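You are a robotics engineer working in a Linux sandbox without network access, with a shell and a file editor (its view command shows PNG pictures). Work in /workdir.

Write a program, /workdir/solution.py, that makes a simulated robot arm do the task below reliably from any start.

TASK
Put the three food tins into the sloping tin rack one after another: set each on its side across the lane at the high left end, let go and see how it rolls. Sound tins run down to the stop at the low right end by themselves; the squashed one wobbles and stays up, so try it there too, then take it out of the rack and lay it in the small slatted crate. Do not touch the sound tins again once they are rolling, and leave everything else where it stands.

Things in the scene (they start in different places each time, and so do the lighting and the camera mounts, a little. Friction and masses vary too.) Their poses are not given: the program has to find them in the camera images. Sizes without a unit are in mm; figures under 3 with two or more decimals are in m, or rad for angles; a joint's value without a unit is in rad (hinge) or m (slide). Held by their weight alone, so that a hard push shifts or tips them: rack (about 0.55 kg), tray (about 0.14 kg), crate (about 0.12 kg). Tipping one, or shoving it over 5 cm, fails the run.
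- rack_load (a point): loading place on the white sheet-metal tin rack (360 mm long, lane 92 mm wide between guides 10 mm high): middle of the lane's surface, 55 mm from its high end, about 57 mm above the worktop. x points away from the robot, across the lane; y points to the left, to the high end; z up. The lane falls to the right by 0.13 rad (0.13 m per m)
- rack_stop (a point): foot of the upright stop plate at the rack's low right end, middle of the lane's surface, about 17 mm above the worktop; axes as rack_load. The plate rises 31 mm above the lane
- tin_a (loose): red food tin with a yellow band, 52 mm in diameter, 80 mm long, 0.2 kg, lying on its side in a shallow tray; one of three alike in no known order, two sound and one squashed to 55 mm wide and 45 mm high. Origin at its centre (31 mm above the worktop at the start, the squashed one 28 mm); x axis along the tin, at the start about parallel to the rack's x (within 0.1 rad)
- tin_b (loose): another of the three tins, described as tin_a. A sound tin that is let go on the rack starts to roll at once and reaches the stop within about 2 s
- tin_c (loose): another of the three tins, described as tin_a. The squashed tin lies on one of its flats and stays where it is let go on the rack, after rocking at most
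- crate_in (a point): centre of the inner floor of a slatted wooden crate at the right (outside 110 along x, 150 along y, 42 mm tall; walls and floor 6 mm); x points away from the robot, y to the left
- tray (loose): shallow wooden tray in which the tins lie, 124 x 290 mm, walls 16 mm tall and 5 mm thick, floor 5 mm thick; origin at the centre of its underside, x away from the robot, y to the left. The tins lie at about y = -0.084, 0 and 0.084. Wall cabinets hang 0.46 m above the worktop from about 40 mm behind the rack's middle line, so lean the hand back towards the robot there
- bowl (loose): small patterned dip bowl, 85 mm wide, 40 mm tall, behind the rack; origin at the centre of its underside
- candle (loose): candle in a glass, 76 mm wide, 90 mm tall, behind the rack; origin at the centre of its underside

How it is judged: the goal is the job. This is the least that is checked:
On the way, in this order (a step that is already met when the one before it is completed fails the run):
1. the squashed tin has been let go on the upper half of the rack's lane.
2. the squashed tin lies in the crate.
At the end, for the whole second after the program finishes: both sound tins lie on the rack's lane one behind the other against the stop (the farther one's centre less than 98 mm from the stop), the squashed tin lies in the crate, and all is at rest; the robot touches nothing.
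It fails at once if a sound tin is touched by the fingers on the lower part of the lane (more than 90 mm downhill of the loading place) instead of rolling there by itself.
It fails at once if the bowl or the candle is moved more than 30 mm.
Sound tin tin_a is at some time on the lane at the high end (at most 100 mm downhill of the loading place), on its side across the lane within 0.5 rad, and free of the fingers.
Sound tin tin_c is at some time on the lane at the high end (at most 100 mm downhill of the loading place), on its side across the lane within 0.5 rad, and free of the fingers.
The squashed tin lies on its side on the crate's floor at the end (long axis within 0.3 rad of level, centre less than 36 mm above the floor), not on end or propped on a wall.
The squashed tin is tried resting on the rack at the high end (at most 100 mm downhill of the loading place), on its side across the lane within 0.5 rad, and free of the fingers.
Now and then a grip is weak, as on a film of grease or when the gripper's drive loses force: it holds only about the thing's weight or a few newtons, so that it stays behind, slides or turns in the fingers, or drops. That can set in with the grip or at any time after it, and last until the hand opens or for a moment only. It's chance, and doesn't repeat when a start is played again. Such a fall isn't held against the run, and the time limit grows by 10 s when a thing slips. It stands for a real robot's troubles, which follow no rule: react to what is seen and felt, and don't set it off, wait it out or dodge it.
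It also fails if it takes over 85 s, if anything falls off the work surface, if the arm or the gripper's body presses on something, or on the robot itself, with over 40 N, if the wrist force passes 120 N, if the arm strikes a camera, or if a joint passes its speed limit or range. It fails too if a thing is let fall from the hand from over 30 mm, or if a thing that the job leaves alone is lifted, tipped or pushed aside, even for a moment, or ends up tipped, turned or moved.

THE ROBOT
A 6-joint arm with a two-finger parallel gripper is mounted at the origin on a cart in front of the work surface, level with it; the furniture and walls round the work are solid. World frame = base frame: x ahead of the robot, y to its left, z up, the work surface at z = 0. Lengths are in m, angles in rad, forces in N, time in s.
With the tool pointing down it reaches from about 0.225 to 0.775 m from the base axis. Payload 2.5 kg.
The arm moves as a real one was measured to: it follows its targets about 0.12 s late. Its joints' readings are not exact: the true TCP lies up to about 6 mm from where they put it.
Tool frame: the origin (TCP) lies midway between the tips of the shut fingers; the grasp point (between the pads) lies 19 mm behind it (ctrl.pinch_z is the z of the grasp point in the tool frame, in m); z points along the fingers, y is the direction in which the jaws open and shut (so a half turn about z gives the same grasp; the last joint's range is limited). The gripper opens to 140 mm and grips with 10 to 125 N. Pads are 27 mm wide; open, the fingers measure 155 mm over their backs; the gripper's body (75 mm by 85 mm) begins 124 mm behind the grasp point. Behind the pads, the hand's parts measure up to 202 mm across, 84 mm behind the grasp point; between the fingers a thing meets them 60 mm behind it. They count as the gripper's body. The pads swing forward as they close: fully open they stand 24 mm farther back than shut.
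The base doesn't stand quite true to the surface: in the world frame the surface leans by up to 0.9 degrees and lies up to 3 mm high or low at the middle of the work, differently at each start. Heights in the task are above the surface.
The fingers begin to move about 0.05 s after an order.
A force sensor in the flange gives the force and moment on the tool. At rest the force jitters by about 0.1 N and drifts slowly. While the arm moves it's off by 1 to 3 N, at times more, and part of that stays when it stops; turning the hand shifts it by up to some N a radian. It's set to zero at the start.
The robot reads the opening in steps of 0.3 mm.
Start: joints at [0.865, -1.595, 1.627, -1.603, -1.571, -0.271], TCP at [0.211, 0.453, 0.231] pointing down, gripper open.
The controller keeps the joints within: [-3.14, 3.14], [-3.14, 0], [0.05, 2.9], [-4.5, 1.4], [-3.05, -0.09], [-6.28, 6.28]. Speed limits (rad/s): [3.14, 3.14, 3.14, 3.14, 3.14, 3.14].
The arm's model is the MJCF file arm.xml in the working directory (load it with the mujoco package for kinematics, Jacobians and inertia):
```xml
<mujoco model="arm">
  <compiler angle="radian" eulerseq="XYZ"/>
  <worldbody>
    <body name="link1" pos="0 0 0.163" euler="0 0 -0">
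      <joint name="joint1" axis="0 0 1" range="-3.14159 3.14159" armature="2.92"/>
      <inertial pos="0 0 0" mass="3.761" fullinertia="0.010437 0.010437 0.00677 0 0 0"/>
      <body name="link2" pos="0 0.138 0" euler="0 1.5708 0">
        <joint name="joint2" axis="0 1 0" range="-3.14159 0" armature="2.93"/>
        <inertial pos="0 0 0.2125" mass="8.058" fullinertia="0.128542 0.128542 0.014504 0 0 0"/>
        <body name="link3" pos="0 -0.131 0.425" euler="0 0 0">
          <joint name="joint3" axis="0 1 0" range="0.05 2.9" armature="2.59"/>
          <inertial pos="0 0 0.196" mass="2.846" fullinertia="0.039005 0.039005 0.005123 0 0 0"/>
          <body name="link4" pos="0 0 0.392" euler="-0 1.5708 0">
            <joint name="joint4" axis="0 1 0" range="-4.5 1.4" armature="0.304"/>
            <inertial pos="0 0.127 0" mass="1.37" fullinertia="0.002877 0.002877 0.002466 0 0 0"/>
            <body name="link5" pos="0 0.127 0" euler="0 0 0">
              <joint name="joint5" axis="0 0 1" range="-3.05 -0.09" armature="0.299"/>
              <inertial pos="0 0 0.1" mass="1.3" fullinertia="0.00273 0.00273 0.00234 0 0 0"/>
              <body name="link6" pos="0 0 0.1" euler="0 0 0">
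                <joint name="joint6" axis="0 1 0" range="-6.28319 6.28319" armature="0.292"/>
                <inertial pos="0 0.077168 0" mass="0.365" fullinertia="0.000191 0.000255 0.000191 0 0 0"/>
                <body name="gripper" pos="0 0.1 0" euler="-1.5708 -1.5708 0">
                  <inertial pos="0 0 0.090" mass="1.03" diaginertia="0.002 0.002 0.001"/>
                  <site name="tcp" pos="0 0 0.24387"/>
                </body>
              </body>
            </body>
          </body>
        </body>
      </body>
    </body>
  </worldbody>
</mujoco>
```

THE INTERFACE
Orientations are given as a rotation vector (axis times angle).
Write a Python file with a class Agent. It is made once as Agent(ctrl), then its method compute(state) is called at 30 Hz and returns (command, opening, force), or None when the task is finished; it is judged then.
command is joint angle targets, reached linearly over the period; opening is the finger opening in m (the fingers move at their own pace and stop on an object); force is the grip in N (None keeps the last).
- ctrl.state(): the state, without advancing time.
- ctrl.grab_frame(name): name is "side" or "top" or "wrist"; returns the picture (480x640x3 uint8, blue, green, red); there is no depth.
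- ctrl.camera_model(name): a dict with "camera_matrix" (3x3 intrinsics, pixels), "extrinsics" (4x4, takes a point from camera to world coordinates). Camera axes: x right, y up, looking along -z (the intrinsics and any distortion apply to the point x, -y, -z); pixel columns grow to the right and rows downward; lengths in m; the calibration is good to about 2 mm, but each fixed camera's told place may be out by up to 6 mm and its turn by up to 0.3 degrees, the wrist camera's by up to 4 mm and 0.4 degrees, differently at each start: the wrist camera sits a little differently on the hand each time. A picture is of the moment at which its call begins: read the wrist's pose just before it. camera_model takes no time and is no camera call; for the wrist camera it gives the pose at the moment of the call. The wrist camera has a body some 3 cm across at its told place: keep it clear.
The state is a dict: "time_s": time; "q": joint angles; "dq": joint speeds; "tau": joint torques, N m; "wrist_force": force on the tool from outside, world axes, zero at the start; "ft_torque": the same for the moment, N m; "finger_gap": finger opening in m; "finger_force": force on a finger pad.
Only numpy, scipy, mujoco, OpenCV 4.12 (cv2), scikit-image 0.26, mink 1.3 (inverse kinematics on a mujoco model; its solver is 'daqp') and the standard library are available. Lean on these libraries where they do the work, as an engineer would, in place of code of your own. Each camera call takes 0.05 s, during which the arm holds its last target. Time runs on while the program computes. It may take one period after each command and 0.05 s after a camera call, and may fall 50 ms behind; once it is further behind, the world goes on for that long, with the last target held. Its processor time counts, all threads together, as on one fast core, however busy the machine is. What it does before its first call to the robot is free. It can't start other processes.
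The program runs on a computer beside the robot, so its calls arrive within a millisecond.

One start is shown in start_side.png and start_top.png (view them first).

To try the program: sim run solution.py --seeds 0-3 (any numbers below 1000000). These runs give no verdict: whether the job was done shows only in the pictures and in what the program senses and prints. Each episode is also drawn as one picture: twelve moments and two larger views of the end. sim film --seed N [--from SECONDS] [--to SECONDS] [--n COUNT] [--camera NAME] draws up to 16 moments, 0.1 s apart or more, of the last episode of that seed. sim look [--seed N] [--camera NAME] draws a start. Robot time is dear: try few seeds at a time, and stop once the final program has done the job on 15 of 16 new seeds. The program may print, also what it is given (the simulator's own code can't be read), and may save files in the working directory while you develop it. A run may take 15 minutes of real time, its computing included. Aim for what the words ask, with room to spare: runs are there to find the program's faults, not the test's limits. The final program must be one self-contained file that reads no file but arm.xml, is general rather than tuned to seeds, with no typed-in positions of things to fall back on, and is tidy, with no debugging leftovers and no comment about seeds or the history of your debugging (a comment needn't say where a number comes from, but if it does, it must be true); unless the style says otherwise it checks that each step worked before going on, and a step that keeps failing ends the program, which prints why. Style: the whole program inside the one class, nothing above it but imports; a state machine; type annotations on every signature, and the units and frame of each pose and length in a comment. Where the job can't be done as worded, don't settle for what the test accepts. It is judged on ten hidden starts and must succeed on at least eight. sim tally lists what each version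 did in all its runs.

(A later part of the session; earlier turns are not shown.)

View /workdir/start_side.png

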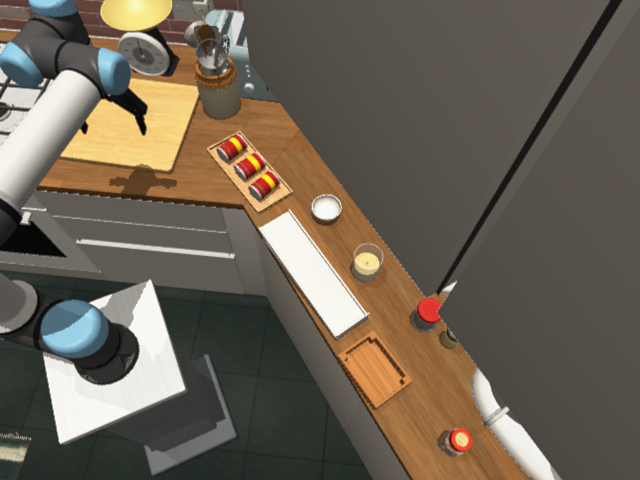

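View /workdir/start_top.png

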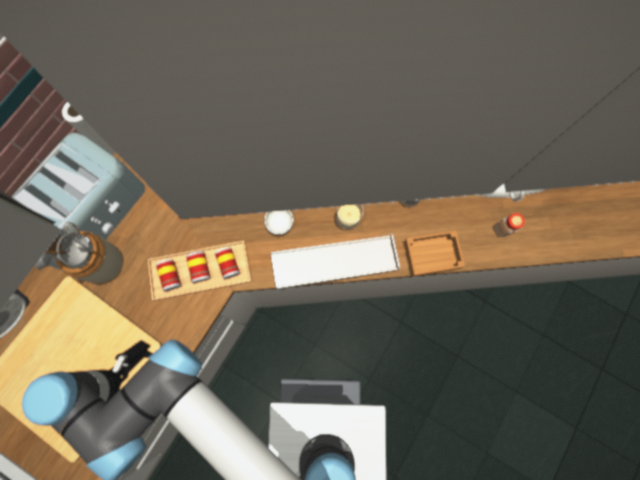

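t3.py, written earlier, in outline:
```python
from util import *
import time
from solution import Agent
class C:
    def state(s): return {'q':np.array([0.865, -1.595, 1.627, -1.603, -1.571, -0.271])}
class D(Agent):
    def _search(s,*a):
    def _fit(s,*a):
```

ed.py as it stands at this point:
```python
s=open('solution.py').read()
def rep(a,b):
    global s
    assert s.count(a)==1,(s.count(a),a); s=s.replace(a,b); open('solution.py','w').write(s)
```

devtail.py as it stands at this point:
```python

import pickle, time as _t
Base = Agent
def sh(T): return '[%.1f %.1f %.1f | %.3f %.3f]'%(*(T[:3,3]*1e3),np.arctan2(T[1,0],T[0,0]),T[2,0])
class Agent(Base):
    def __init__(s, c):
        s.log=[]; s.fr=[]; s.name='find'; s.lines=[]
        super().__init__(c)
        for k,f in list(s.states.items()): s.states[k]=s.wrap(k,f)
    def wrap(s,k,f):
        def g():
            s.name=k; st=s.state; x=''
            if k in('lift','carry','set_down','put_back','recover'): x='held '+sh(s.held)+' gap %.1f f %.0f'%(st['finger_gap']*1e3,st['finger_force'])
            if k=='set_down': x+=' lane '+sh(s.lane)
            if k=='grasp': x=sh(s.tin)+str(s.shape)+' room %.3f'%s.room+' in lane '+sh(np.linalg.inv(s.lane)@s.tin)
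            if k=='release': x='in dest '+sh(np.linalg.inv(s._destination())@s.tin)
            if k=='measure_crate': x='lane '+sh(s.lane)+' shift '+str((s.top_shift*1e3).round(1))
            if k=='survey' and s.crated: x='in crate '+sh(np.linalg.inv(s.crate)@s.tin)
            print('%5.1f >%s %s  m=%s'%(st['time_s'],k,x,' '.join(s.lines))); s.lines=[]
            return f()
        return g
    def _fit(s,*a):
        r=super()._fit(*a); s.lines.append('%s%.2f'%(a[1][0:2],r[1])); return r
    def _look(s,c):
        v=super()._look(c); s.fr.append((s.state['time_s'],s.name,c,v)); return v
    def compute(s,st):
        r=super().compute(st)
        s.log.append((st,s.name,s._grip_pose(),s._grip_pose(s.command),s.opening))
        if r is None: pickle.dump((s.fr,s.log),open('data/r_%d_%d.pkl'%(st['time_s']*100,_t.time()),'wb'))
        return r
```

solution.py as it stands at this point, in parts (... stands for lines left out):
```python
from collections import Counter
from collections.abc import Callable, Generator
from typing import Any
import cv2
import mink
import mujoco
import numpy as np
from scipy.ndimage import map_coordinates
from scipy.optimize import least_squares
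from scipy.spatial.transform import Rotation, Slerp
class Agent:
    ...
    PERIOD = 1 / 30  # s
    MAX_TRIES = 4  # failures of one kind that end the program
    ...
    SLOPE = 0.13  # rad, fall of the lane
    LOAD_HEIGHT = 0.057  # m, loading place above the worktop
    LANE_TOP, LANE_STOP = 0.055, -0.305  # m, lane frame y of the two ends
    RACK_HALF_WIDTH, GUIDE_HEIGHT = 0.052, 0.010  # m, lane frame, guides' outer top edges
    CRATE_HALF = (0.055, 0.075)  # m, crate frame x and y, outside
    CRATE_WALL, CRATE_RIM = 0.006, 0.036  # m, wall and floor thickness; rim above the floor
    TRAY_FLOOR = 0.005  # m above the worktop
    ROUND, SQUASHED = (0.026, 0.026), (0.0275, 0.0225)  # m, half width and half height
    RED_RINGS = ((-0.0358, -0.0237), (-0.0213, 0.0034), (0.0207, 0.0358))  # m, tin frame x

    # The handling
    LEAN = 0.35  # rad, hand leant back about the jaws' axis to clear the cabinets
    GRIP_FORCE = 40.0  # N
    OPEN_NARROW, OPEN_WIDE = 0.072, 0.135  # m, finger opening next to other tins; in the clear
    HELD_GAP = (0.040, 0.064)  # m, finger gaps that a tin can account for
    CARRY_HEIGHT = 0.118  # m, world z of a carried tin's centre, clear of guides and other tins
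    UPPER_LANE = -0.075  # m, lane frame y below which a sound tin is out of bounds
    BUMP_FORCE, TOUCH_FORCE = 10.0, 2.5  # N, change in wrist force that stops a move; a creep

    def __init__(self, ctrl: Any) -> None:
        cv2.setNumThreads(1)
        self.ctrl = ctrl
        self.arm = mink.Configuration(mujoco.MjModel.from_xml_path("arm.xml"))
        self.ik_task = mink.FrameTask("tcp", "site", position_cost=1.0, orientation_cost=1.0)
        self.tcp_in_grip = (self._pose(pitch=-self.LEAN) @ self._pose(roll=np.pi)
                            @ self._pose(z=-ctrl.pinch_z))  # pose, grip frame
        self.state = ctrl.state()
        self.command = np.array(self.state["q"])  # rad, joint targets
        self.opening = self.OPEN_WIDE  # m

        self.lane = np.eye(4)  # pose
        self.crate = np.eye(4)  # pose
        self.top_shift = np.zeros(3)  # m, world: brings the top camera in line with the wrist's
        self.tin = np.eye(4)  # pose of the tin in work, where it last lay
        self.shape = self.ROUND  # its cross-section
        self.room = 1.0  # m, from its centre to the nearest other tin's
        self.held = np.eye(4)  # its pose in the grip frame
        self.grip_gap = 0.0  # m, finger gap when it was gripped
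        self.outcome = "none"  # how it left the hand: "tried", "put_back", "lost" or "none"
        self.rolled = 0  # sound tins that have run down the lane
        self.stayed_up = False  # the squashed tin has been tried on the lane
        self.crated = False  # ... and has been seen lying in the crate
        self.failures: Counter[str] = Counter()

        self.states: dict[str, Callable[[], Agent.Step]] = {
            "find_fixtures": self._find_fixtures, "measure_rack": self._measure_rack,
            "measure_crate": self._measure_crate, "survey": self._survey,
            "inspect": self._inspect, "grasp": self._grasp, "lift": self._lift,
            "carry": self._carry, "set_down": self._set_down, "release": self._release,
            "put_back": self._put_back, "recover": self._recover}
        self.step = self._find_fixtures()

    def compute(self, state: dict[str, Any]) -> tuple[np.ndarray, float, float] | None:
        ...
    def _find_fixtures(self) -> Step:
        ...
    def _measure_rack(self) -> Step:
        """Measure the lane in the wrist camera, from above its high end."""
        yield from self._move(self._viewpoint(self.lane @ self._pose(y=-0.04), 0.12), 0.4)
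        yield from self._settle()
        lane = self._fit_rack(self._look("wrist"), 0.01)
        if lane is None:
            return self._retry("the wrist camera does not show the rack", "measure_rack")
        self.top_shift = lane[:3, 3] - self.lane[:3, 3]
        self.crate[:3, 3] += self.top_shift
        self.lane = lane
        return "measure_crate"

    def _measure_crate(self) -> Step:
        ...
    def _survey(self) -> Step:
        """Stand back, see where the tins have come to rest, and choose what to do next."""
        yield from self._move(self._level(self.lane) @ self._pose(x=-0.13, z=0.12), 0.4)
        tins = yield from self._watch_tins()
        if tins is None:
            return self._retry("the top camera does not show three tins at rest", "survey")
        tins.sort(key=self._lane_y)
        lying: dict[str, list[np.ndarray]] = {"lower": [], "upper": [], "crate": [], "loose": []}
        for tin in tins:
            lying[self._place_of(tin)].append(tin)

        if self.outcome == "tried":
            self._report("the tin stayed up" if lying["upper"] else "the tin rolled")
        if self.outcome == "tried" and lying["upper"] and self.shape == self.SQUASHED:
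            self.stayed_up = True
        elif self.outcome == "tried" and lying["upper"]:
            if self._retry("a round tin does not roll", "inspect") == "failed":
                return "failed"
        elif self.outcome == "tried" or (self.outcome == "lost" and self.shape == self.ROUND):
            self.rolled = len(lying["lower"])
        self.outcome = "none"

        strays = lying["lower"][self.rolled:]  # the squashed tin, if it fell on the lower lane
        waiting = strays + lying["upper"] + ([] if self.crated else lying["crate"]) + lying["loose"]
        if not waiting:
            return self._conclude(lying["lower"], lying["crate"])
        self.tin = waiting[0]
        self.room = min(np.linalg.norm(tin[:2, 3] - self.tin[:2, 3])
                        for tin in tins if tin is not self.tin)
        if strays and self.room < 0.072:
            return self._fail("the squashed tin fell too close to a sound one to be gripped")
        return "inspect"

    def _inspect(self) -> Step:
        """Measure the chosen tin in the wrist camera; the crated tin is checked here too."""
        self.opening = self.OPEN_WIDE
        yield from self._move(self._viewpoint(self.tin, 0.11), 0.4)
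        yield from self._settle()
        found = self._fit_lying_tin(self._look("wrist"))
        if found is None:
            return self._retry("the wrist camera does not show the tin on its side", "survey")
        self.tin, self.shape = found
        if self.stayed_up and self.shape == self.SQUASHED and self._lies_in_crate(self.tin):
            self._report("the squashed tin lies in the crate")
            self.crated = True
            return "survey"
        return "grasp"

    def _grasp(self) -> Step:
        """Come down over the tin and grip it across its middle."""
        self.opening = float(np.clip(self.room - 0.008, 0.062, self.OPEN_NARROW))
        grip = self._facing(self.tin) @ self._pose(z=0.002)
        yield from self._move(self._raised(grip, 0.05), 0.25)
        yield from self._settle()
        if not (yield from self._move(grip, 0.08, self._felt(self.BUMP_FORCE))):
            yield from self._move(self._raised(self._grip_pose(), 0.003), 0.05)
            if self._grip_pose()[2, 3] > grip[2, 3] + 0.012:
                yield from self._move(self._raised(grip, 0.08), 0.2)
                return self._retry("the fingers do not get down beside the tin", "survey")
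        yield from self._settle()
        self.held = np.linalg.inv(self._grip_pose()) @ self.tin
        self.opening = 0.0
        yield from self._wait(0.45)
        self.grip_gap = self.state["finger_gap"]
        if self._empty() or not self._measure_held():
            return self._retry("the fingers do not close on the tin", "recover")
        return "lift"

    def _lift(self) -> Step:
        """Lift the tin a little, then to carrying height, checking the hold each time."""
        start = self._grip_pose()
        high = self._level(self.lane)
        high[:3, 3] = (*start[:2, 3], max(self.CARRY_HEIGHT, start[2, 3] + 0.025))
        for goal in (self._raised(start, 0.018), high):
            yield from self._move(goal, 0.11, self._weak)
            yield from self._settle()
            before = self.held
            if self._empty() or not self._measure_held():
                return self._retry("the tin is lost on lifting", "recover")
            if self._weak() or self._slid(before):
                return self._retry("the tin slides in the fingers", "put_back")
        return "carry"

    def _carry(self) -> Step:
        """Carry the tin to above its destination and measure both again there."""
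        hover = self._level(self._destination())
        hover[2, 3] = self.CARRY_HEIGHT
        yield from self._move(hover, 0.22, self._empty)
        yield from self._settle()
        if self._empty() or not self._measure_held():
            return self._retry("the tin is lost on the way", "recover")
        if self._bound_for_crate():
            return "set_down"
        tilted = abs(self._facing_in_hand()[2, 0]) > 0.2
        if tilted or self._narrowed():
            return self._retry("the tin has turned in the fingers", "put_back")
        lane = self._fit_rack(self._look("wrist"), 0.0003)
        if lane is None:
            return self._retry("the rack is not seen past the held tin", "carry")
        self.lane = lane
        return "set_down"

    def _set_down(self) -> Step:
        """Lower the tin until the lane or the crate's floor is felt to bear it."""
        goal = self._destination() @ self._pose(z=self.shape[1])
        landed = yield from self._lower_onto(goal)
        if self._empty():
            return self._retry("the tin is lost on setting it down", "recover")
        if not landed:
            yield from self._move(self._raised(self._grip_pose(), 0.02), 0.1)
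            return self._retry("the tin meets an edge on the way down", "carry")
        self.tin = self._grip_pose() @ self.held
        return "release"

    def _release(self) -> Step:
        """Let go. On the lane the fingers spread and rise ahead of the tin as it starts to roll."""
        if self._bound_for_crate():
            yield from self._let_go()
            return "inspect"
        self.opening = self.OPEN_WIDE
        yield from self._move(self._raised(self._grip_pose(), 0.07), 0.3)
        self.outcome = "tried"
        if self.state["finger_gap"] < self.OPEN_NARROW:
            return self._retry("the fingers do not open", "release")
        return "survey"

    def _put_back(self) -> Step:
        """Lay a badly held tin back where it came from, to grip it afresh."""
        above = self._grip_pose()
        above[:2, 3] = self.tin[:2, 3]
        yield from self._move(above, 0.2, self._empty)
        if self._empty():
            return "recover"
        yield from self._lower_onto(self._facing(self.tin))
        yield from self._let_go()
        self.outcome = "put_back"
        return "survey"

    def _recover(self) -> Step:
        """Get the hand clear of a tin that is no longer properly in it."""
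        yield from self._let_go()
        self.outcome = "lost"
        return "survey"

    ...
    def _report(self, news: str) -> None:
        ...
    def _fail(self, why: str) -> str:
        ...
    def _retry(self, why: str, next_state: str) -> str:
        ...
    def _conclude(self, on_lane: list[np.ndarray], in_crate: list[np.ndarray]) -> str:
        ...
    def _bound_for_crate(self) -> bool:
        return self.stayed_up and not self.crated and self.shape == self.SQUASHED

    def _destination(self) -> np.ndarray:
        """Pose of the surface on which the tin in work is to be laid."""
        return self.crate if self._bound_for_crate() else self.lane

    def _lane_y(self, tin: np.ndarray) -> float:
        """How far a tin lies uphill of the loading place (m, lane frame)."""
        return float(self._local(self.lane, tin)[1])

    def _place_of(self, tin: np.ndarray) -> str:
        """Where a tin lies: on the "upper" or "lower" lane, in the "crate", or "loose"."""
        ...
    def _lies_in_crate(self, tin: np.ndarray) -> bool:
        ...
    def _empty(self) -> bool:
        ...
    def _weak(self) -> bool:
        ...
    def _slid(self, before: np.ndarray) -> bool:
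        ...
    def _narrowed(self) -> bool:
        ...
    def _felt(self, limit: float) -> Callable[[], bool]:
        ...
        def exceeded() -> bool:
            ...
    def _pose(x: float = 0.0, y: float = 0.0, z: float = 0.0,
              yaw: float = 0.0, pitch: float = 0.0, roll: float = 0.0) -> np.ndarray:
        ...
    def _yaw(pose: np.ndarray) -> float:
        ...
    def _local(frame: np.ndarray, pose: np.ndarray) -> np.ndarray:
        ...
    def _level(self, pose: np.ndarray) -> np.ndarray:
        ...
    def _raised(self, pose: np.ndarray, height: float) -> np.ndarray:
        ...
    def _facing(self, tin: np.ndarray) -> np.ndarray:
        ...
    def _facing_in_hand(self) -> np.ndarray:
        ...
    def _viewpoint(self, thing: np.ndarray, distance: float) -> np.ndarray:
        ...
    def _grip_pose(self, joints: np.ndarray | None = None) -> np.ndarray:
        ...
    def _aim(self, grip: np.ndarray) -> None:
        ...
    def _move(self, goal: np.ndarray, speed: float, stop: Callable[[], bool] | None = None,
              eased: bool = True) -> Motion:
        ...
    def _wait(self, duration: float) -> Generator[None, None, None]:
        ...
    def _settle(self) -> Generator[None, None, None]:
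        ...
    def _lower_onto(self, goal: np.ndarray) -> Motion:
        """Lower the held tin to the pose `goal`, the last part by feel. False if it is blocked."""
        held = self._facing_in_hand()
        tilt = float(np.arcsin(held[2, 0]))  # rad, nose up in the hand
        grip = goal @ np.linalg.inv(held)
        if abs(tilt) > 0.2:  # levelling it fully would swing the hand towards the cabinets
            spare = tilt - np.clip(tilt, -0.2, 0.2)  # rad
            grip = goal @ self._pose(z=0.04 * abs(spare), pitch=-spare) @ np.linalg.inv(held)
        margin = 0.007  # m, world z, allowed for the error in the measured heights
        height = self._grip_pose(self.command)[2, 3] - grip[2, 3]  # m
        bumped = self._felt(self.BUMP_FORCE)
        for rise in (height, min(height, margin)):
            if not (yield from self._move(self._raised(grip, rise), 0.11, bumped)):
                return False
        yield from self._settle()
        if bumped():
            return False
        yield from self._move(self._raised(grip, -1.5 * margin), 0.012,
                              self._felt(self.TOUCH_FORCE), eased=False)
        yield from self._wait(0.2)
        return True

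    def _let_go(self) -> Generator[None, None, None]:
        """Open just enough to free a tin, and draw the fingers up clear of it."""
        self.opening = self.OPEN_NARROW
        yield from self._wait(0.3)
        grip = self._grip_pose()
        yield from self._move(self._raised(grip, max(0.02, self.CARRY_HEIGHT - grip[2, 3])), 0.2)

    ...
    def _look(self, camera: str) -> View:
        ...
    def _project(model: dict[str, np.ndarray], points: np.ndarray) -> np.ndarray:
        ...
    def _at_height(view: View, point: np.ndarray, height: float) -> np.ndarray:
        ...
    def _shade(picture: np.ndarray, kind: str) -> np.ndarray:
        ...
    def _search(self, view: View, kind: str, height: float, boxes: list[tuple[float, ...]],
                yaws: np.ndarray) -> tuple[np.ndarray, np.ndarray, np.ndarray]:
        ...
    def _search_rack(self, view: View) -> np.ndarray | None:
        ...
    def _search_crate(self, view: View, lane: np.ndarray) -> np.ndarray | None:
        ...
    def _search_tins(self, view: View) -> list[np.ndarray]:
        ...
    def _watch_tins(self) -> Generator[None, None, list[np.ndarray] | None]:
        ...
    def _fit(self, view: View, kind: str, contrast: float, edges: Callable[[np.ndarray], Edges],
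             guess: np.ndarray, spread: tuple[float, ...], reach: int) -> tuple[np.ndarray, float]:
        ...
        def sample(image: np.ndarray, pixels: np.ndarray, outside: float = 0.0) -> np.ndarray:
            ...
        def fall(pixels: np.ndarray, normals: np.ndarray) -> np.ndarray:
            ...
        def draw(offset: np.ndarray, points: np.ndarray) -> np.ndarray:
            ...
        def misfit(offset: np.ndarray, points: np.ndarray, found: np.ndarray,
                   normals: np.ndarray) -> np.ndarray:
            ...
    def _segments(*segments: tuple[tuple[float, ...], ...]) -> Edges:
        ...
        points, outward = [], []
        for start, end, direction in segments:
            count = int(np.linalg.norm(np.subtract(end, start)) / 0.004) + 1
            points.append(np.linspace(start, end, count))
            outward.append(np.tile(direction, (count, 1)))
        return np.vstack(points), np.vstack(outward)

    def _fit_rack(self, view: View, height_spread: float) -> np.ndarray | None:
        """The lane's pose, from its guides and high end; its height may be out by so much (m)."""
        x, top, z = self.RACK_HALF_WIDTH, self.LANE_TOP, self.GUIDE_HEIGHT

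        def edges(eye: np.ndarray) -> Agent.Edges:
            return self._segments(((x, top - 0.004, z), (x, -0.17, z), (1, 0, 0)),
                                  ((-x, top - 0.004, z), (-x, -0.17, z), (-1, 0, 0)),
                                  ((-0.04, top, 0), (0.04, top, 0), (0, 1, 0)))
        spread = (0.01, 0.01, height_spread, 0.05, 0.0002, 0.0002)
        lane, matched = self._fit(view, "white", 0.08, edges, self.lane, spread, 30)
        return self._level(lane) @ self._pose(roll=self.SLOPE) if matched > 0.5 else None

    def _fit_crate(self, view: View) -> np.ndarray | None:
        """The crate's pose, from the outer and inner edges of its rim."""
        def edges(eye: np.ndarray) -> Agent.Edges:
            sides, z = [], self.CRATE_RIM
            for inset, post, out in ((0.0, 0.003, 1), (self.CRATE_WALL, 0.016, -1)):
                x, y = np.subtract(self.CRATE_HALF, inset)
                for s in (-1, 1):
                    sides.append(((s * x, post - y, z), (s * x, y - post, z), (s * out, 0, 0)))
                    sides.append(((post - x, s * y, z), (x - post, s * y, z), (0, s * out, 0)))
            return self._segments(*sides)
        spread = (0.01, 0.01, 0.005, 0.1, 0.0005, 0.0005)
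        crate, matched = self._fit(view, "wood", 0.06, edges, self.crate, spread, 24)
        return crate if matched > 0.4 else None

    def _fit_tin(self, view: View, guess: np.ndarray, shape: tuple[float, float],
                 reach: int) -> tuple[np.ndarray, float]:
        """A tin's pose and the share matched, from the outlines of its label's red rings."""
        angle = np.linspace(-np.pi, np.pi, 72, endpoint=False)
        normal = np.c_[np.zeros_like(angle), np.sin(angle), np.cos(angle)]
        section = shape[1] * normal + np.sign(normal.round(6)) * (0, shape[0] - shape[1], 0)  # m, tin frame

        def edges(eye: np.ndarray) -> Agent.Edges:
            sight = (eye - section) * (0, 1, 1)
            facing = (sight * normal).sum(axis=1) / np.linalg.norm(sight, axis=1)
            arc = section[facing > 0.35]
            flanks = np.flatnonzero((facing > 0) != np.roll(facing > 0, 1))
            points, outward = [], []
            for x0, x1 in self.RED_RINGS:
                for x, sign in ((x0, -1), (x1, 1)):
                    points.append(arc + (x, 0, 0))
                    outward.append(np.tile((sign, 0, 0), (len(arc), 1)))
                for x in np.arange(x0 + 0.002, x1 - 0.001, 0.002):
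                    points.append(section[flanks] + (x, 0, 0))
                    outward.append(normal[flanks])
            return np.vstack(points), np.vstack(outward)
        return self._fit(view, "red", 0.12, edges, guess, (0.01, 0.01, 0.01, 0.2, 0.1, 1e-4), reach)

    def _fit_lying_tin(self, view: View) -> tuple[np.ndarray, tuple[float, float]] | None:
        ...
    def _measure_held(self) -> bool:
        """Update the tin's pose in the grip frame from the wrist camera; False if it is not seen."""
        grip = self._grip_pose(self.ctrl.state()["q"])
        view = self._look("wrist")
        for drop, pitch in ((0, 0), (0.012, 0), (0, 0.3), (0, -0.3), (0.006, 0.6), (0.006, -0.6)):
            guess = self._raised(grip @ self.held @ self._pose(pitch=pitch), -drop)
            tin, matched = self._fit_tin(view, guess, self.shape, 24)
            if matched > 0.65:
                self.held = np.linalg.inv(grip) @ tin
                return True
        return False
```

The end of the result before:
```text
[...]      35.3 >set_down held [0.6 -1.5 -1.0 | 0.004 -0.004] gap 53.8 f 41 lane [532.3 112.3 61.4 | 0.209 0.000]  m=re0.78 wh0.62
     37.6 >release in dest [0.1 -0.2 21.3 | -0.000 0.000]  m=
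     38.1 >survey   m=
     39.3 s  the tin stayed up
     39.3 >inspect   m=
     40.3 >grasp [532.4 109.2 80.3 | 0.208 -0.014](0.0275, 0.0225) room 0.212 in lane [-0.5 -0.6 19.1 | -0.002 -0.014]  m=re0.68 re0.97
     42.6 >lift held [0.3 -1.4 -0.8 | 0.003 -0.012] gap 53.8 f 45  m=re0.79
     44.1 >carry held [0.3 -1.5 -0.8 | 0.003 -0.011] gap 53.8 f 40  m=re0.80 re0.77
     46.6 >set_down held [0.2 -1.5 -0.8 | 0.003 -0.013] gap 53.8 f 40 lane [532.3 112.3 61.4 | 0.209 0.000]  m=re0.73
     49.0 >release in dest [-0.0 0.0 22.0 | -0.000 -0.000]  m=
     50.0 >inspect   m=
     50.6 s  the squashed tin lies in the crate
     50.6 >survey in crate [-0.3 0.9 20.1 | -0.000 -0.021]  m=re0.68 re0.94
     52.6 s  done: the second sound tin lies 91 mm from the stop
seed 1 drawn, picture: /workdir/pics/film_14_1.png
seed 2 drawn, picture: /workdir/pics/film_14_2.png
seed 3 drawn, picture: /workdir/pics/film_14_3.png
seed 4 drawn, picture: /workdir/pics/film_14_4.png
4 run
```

```bash
cd /workdir; ls data/r_*; cat > t6.py <<'E'
from t3 import *
ims=[]
for f in sorted(glob.glob('data/r_*'))[:4]:
    fr,log=pickle.load(open(f,'rb'))
    c=[x for x in fr if x[1]=='carry']
    ims+= [[x for x in fr if x[1]=='measure_rack'][0][3][0],c[0][3][0],c[-1][3][0]]
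cv2.imwrite('m.png',np.vstack([np.hstack(ims[i:i+3]) for i in range(0,12,3)]))
E
python t6.py
```

View /workdir/m.png

```text
data/r_5234_1799220916.pkl
data/r_5264_1799220923.pkl
data/r_5407_1799220912.pkl
data/r_5466_1799220911.pkl
data/r_6015_1799220780.pkl
```

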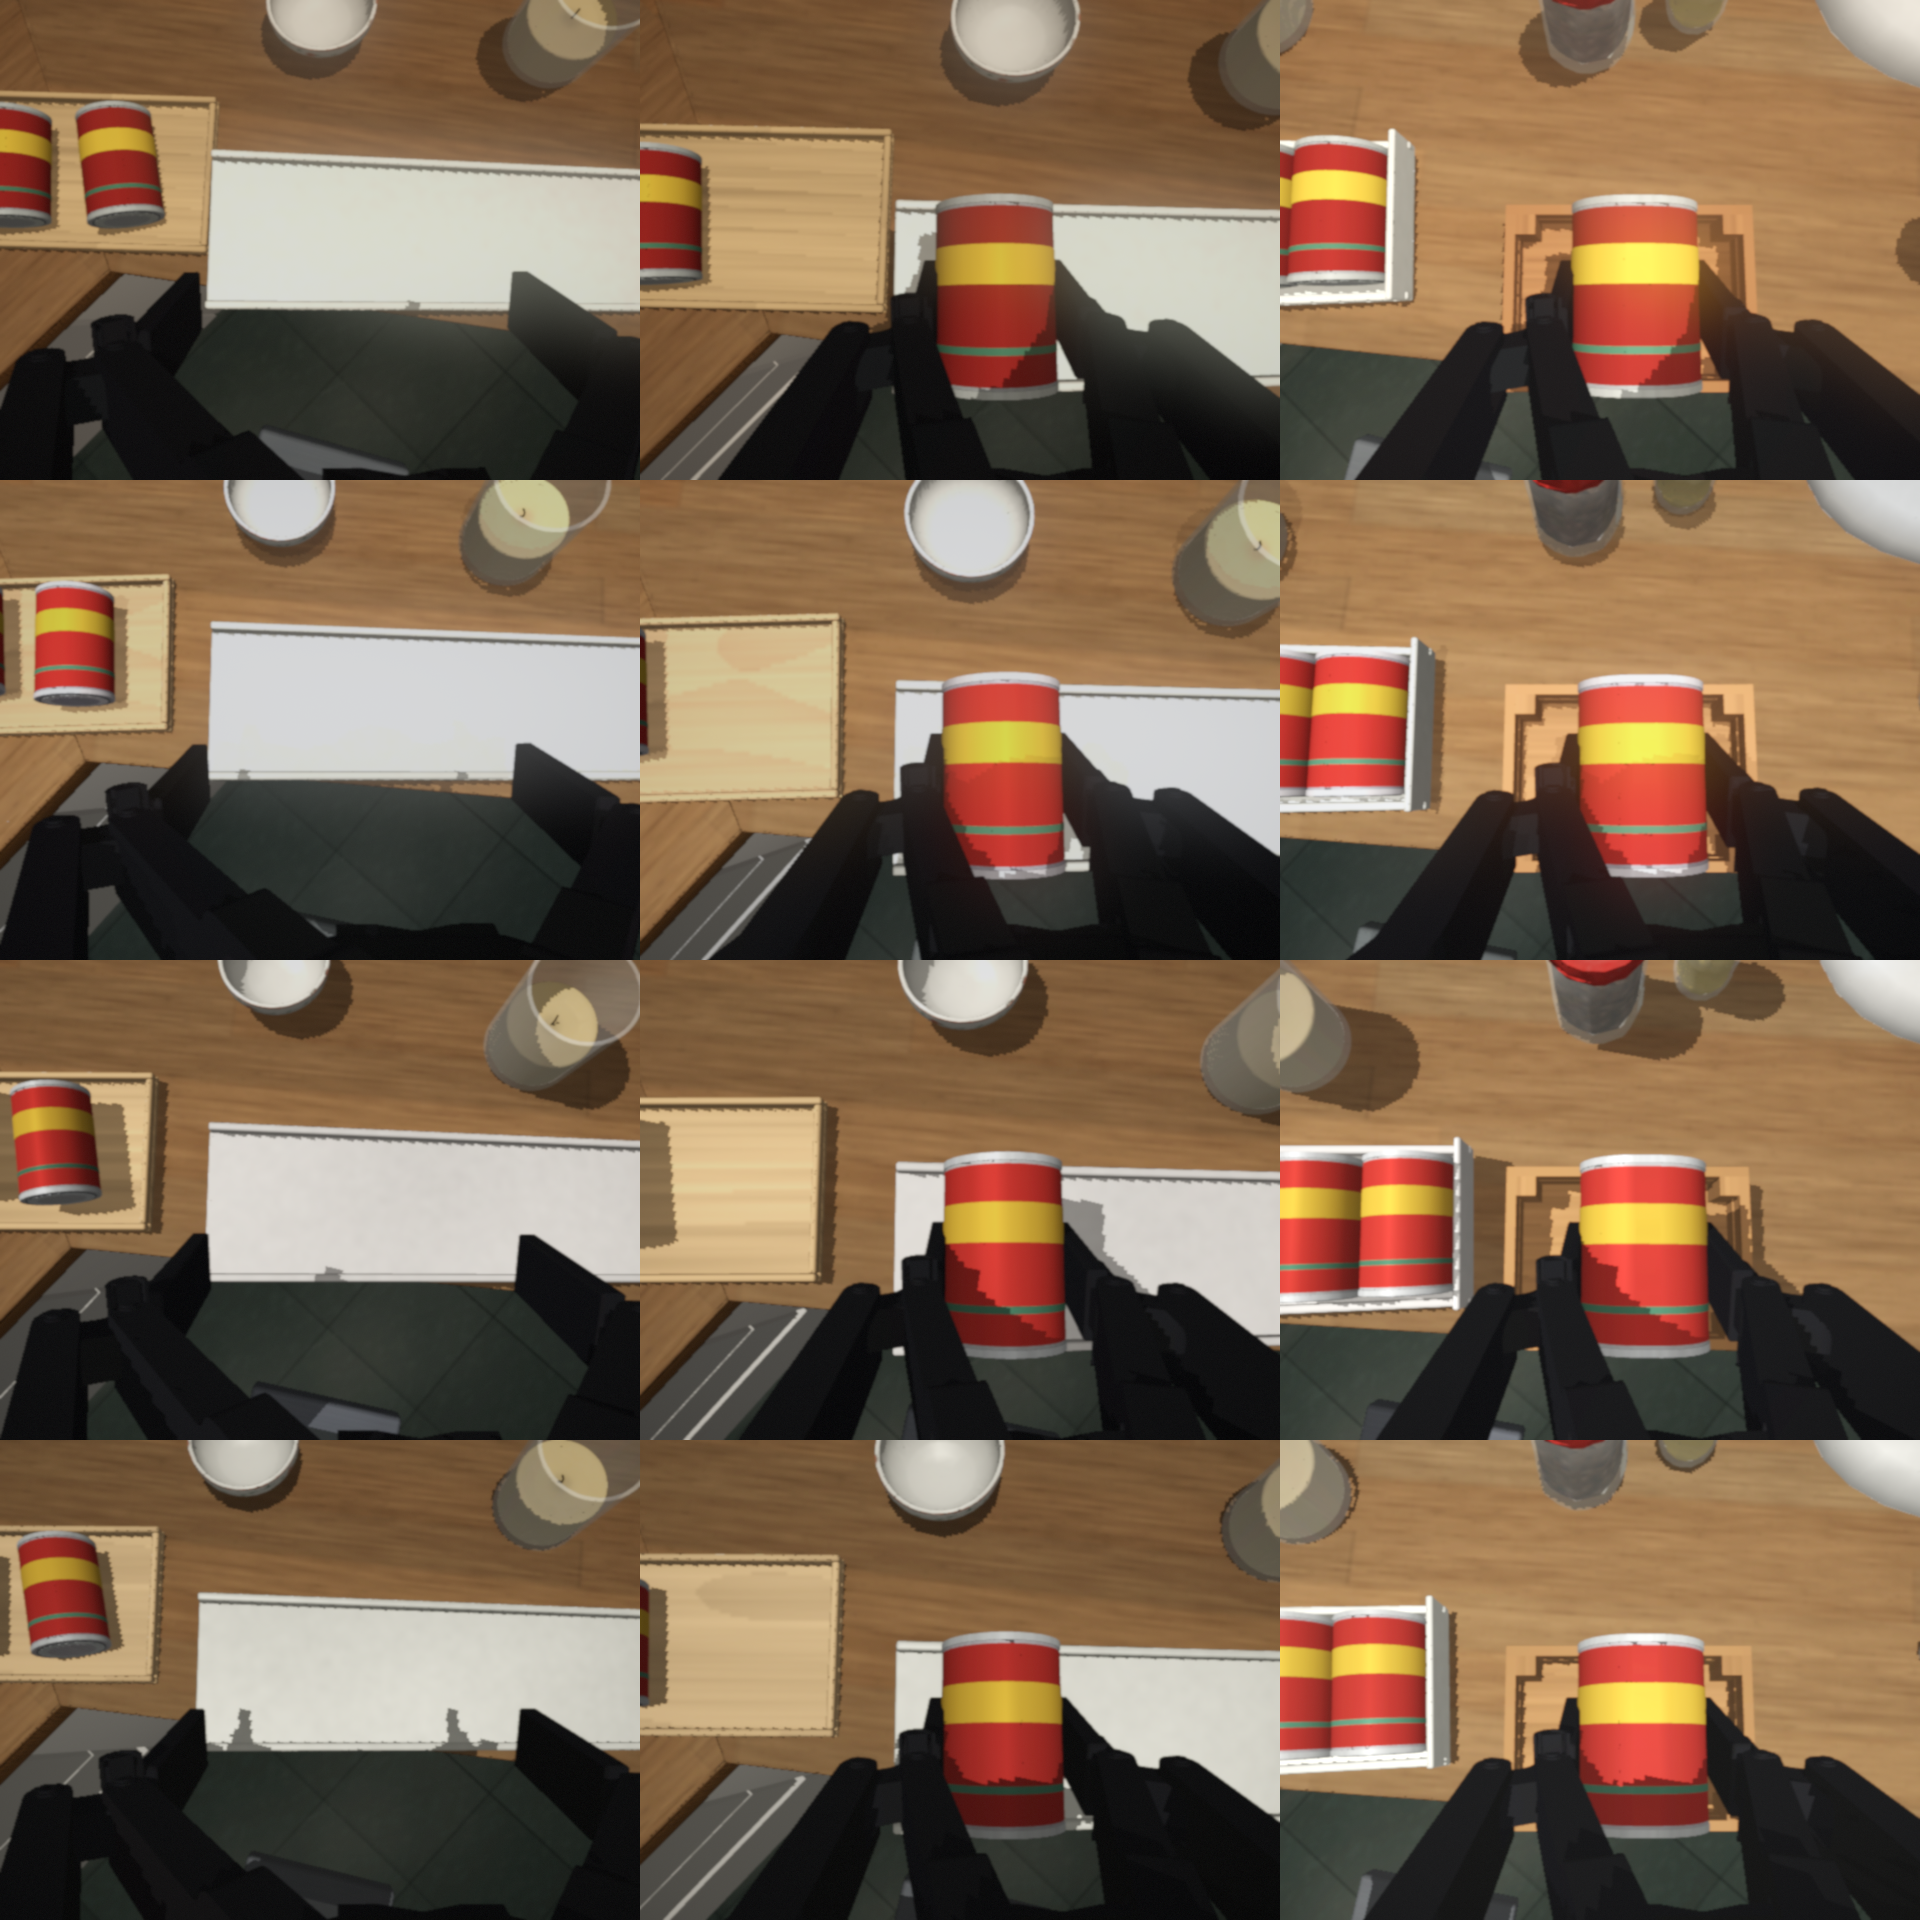

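```bash
cd /workdir; python - <<'E'
from ed import rep
rep('self._fit_rack(self._look("wrist"), 0.01)','self._fit_rack(self._look("wrist"), past_tin=False)')
rep('self._fit_rack(self._look("wrist"), 0.0003)','self._fit_rack(self._look("wrist"), past_tin=True)')
rep('''height_spread: float) -> np.ndarray | None:
        """The lane's pose, from its guides and high end; its height may be out by so much (m)."""
        x, top, z = self.RACK_HALF_WIDTH, self.LANE_TOP, self.GUIDE_HEIGHT

        def edges(eye: np.ndarray) -> Agent.Edges:
            return self._segments(((x, top - 0.004, z), (x, -0.17, z), (1, 0, 0)),
                                  ((-x, top - 0.004, z), (-x, -0.17, z), (-1, 0, 0)),
                                  ((-0.04, top, 0), (0.04, top, 0), (0, 1, 0)))
        spread = (0.01, 0.01, height_spread, 0.05, 0.0002, 0.0002)
''','''past_tin: bool) -> np.ndarray | None:
        """The lane's pose, from its guides and high end.

        A held tin and the fingers hide the near guide, so then the height is kept as it was.
        """
        x, top, z = self.RACK_HALF_WIDTH, self.LANE_TOP, self.GUIDE_HEIGHT  # m, lane frame

        def edges(eye: np.ndarray) -> Agent.Edges:
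            if past_tin:
                return self._segments(((x, top - 0.002, z), (x, 0.04, z), (1, 0, 0)),
                                      ((x, -0.04, z), (x, -0.17, z), (1, 0, 0)),
                                      ((0.0, top, 0), (0.044, top, 0), (0, 1, 0)))
            return self._segments(((x, top - 0.004, z), (x, -0.17, z), (1, 0, 0)),
                                  ((-x, top - 0.004, z), (-x, -0.17, z), (-1, 0, 0)),
                                  ((-0.04, top, 0), (0.04, top, 0), (0, 1, 0)))
        spread = (0.01, 0.01, 0.0 if past_tin else 0.01, 0.05, 0.0, 0.0)
''')
rep("(0.01, 0.01, 0.005, 0.1, 0.0005, 0.0005)","(0.01, 0.01, 0.005, 0.1, 0.0, 0.0)")
rep("0.2, 0.1, 1e-4)","0.2, 0.1, 0.0)")
rep('''        for drop, pitch in ((0, 0), (0.012, 0), (0, 0.3), (0, -0.3), (0.006, 0.6), (0.006, -0.6)):
            guess = self._raised(grip @ self.held @ self._pose(pitch=pitch), -drop)
            tin, matched = self._fit_tin(view, guess, self.shape, 24)
            if matched > 0.65:
                self.held = np.linalg.inv(grip) @ tin
                return True
        return False
''','''        best, best_matched = None, 0.45
        for drop, pitch in ((0, 0), (0.012, 0), (0, 0.3), (0, -0.3), (0.006, 0.6), (0.006, -0.6)):
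            guess = self._raised(grip @ self.held @ self._pose(pitch=pitch), -drop)
            tin, matched = self._fit_tin(view, guess, self.shape, 24)
            if matched > best_matched:
                best, best_matched = tin, matched
            if matched > 0.68:
                break
        if best is not None:
            self.held = np.linalg.inv(grip) @ best
        return best is not None
''')
rep('''            if self._empty() or not self._measure_held():
                return self._retry("the tin is lost on lifting", "recover")
            if self._weak() or self._slid(before):
                return self._retry("the tin slides in the fingers", "put_back")
''','''            if self._empty():
                return self._retry("the tin is lost on lifting", "recover")
            if not self._measure_held() or self._weak() or self._slid(before):
                return self._retry("the grip is weak or the tin slides in it", "put_back")
''')
rep('''        if self._empty() or not self._measure_held():
            return self._retry("the tin is lost on the way", "recover")
        if self._bound_for_crate():
            return "set_down"
        tilted = abs(self._facing_in_hand()[2, 0]) > 0.2
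        if tilted or self._narrowed():
''','''        if self._empty():
            return self._retry("the tin is lost on the way", "recover")
        seen = self._measure_held()
        if self._bound_for_crate():
            return "set_down"
        if not seen or abs(self.held[2, 0]) > 0.4 or self._narrowed():
''')
rep('''        bumped = self._felt(self.BUMP_FORCE)
        for rise in (height, min(height, margin)):
            if not (yield from self._move(self._raised(grip, rise), 0.11, bumped)):
                return False
        yield from self._settle()
        if bumped():
            return False
''','''        bumped = self._felt(self.BUMP_FORCE)

        def blocked() -> bool:
            return bumped() or self._empty()
        for rise in (height, min(height, margin)):
            if not (yield from self._move(self._raised(grip, rise), 0.11, blocked)):
                return False
        yield from self._settle()
        if blocked():
            return False
''')
rep('''        if self.outcome == "tried":
            self._report("the tin stayed up" if lying["upper"] else "the tin rolled")
        if self.outcome == "tried" and lying["upper"] and self.shape == self.SQUASHED:
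            self.stayed_up = True
        elif self.outcome == "tried" and lying["upper"]:
            if self._retry("a round tin does not roll", "inspect") == "failed":
                return "failed"
        elif self.outcome == "tried" or (self.outcome == "lost" and self.shape == self.ROUND):
            self.rolled = len(lying["lower"])
        self.outcome = "none"
''','''        if self.shape == self.ROUND:
            self.rolled = len(lying["lower"])
        if self.on_trial:
            self.on_trial = False
            self._report("the tin stayed up" if lying["upper"] else "the tin rolled")
            if lying["upper"] and self.shape == self.ROUND:
                return self._retry("a round tin does not roll and is set down again", "survey")
            self.stayed_up |= bool(lying["upper"])
''')
rep('''        self.room = min(np.linalg.norm(tin[:2, 3] - self.tin[:2, 3])
                        for tin in tins if tin is not self.tin)
        if strays and self.room < 0.072:
            return self._fail("the squashed tin fell too close to a sound one to be gripped")
        return "inspect"
''','''        others = [tin for tin in tins if tin is not self.tin]
        if self._place_of(self.tin) == "loose":  # the rack's high end is in the way like a tin
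            others.append(self.lane @ self._pose(y=self.LANE_TOP - self.ROUND[0]))
        offsets = np.array([other[:2, 3] - self.tin[:2, 3] for other in others])
        self.neighbour = offsets[np.linalg.norm(offsets, axis=1).argmin()]
        return "inspect"
''')
rep('''            self.crated = True
            return "survey"
''','''            self.crated = True
            return "survey"
        if self._place_of(self.tin) == "lower":
            if self.shape == self.ROUND:
                return "survey"
            if np.linalg.norm(self.neighbour) < 0.072:
                return self._fail("the squashed tin fell too close to a sound one to be gripped")
''')
rep('''        """Come down over the tin and grip it across its middle."""
        self.opening = float(np.clip(self.room - 0.008, 0.062, self.OPEN_NARROW))
        grip = self._facing(self.tin) @ self._pose(z=0.002)
''','''        """Come down over the tin, a finger midway to any close neighbour, and grip its middle."""
        grip = self._facing(self.tin)
        room = np.linalg.norm(self.neighbour)  # m
        self.opening = float(np.clip(room - self.FINGER, 0.062, self.OPEN_NARROW))
        aside = max(0.0, (self.opening + self.FINGER - room) / 2)  # m, away from the neighbour
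        grip = grip @ self._pose(y=-aside * np.sign(self.neighbour @ grip[:2, 1]), z=0.002)
''')
rep('''        self.opening = 0.0
''','''        self.held[1, 3] = 0.0  # the jaws centre it
        self.opening = 0.0
''')
rep('''        self.outcome = "tried"
''','''        self.on_trial = True
''')
rep('''        self.outcome = "put_back"
''','')
rep('''        self.outcome = "lost"
''','')
rep('''        self.outcome = "none"  # how it left the hand: "tried", "put_back", "lost" or "none"
''','''        self.on_trial = False  # it has just been let go on the lane
''')
rep('''        self.room = 1.0  # m, from its centre to the nearest other tin's
''','''        self.neighbour = np.ones(2)  # m, world x and y from its centre to the nearest other tin's
''')
rep('''    HELD_GAP =''','''    FINGER = 0.008  # m, thickness of a finger at its pad
    HELD_GAP =''')
rep('''    CARRY_HEIGHT = 0.118  # m, world z of a carried tin's centre, clear of guides and other tins
''','''    CARRY_RISE = 0.065  # m, a carried tin's centre above the loading place, clear of everything
''')
rep("max(self.CARRY_HEIGHT, start[2, 3] + 0.025)","max(self._carry_height(), start[2, 3] + 0.025)")
rep("hover[2, 3] = self.CARRY_HEIGHT","hover[2, 3] = self._carry_height()")
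rep("max(0.02, self.CARRY_HEIGHT - grip[2, 3])), 0.2)","max(0.02, self._carry_height() - grip[2, 3])), 0.2)")
rep('''    def _lane_y(self''','''    def _carry_height(self) -> float:
        """World z (m) of a carried tin's centre."""
        return float(self.lane[2, 3] + self.CARRY_RISE)

    def _lane_y(self''')
E
sed -i "s/' room %.3f'%s.room/' room %.3f'%np.linalg.norm(s.neighbour)/" devtail.py
cat > t7.py <<'E'
from t3 import *
for f in sorted(glob.glob('data/r_*')):
    fr,log=pickle.load(open(f,'rb')); a=Agent(C()); print(f)
    top=a._search_rack(fr[0][3]); a.lane=top
    a.lane=a._fit_rack(fr[1][3],False); print(sh(a.lane))
    cs=[x for x in fr if x[1]=='carry']
    d=D(C())
    for x,y in zip(cs,cs[1:]):
        if y[0]==x[0]:
            d.lane=a.lane; a.lane=d._fit_rack(y[3],True)
    tins=a._search_tins(fr[-1][3]); tins.sort(key=a._lane_y)
    print([(a._local(a.lane,t)*1e3).round(1) for t in tins])
    if cs[-1][0]!=cs[-2][0]:
        t=[a._fit_tin(cs[-1][3],a._level(t),a.ROUND,30) for t in tins[1:2]]
        print('wrist',[((a._local(a.lane,x)*1e3).round(1),m) for x,m in t])
E
python t7.py
```

```text
data/r_5234_1799220916.pkl
[517.2 149.2 57.3 | 0.254 0.000]
   fit white [517.8 148.9 57.3 | 0.254 -0.000] m 0.98 t 0.02
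   fit white [520.4 137.1 55.7 | 0.258 0.000] m 0.98 t 0.03
   fit white [521.5 131.5 54.9 | 0.260 0.000] m 0.98 t 0.02
[array([ -54.9, -433.3,   32.5]), array([   0.9, -270.1,   26.3]), array([   0.5, -219.5,   26.1])]
wrist [(array([  -6.2, -270.8,   34. ]), 0.657902132486968)]
data/r_5264_1799220923.pkl
[530.2 128.0 57.5 | 0.204 0.000]
   fit white [530.6 127.4 57.4 | 0.206 0.000] m 0.98 t 0.02
   fit white [532.7 117.4 56.1 | 0.207 0.000] m 0.94 t 0.03
   fit white [533.5 113.3 55.5 | 0.208 0.000] m 0.93 t 0.03
[array([ -35.5, -422.7,   30.5]), array([  -2.7, -265.5,   26.2]), array([  -2.6, -215.5,   26. ])]
wrist [(array([  -6. , -271.3,   28.9]), 0.7693570662140768)]
data/r_5407_1799220912.pkl
[521.6 115.2 54.4 | 0.199 0.000]
   fit white [521.7 114.9 54.3 | 0.199 -0.000] m 0.96 t 0.03
   fit white [523.1 107.6 53.3 | 0.200 0.000] m 0.98 t 0.02
   fit white [524.1 101.9 52.6 | 0.202 0.000] m 0.98 t 0.03
[array([ -23.9, -397.2,   30.2]), array([   1.5, -273.5,   26.4]), array([   1.1, -223.4,   26.2])]
wrist [(array([  -1.8, -273.3,   24.9]), 0.8387499484688599)]
data/r_5466_1799220911.pkl
[517.3 113.1 55.6 | 0.235 0.000]
   fit white [517.9 112.7 55.5 | 0.235 -0.000] m 0.98 t 0.02
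   fit white [519.3 107.5 54.8 | 0.236 0.000] m 0.98 t 0.02
   fit white [520.0 104.1 54.4 | 0.236 0.000] m 0.98 t 0.02
[array([ -39.9, -410.6,   30.1]), array([  -0.5, -270.9,   26.3]), array([  -2.2, -220.1,   26.1])]
wrist [(array([  -4.8, -271.9,   26.4]), 0.8385495111861031)]
data/r_6015_1799220780.pkl
[524.0 114.6 59.9 | 0.201 0.000]
   fit white [524.7 113.9 59.8 | 0.200 -0.000] m 0.96 t 0.02
   fit white [524.6 113.8 59.8 | 0.200 0.000] m 0.98 t 0.02
   fit white [525.9 107.4 58.9 | 0.202 0.000] m 0.97 t 0.03
[array([ -24.5, -391.5,   23. ]), array([  -1.8, -274.3,   26.1]), array([  -2.2, -224.4,   25.9])]
```

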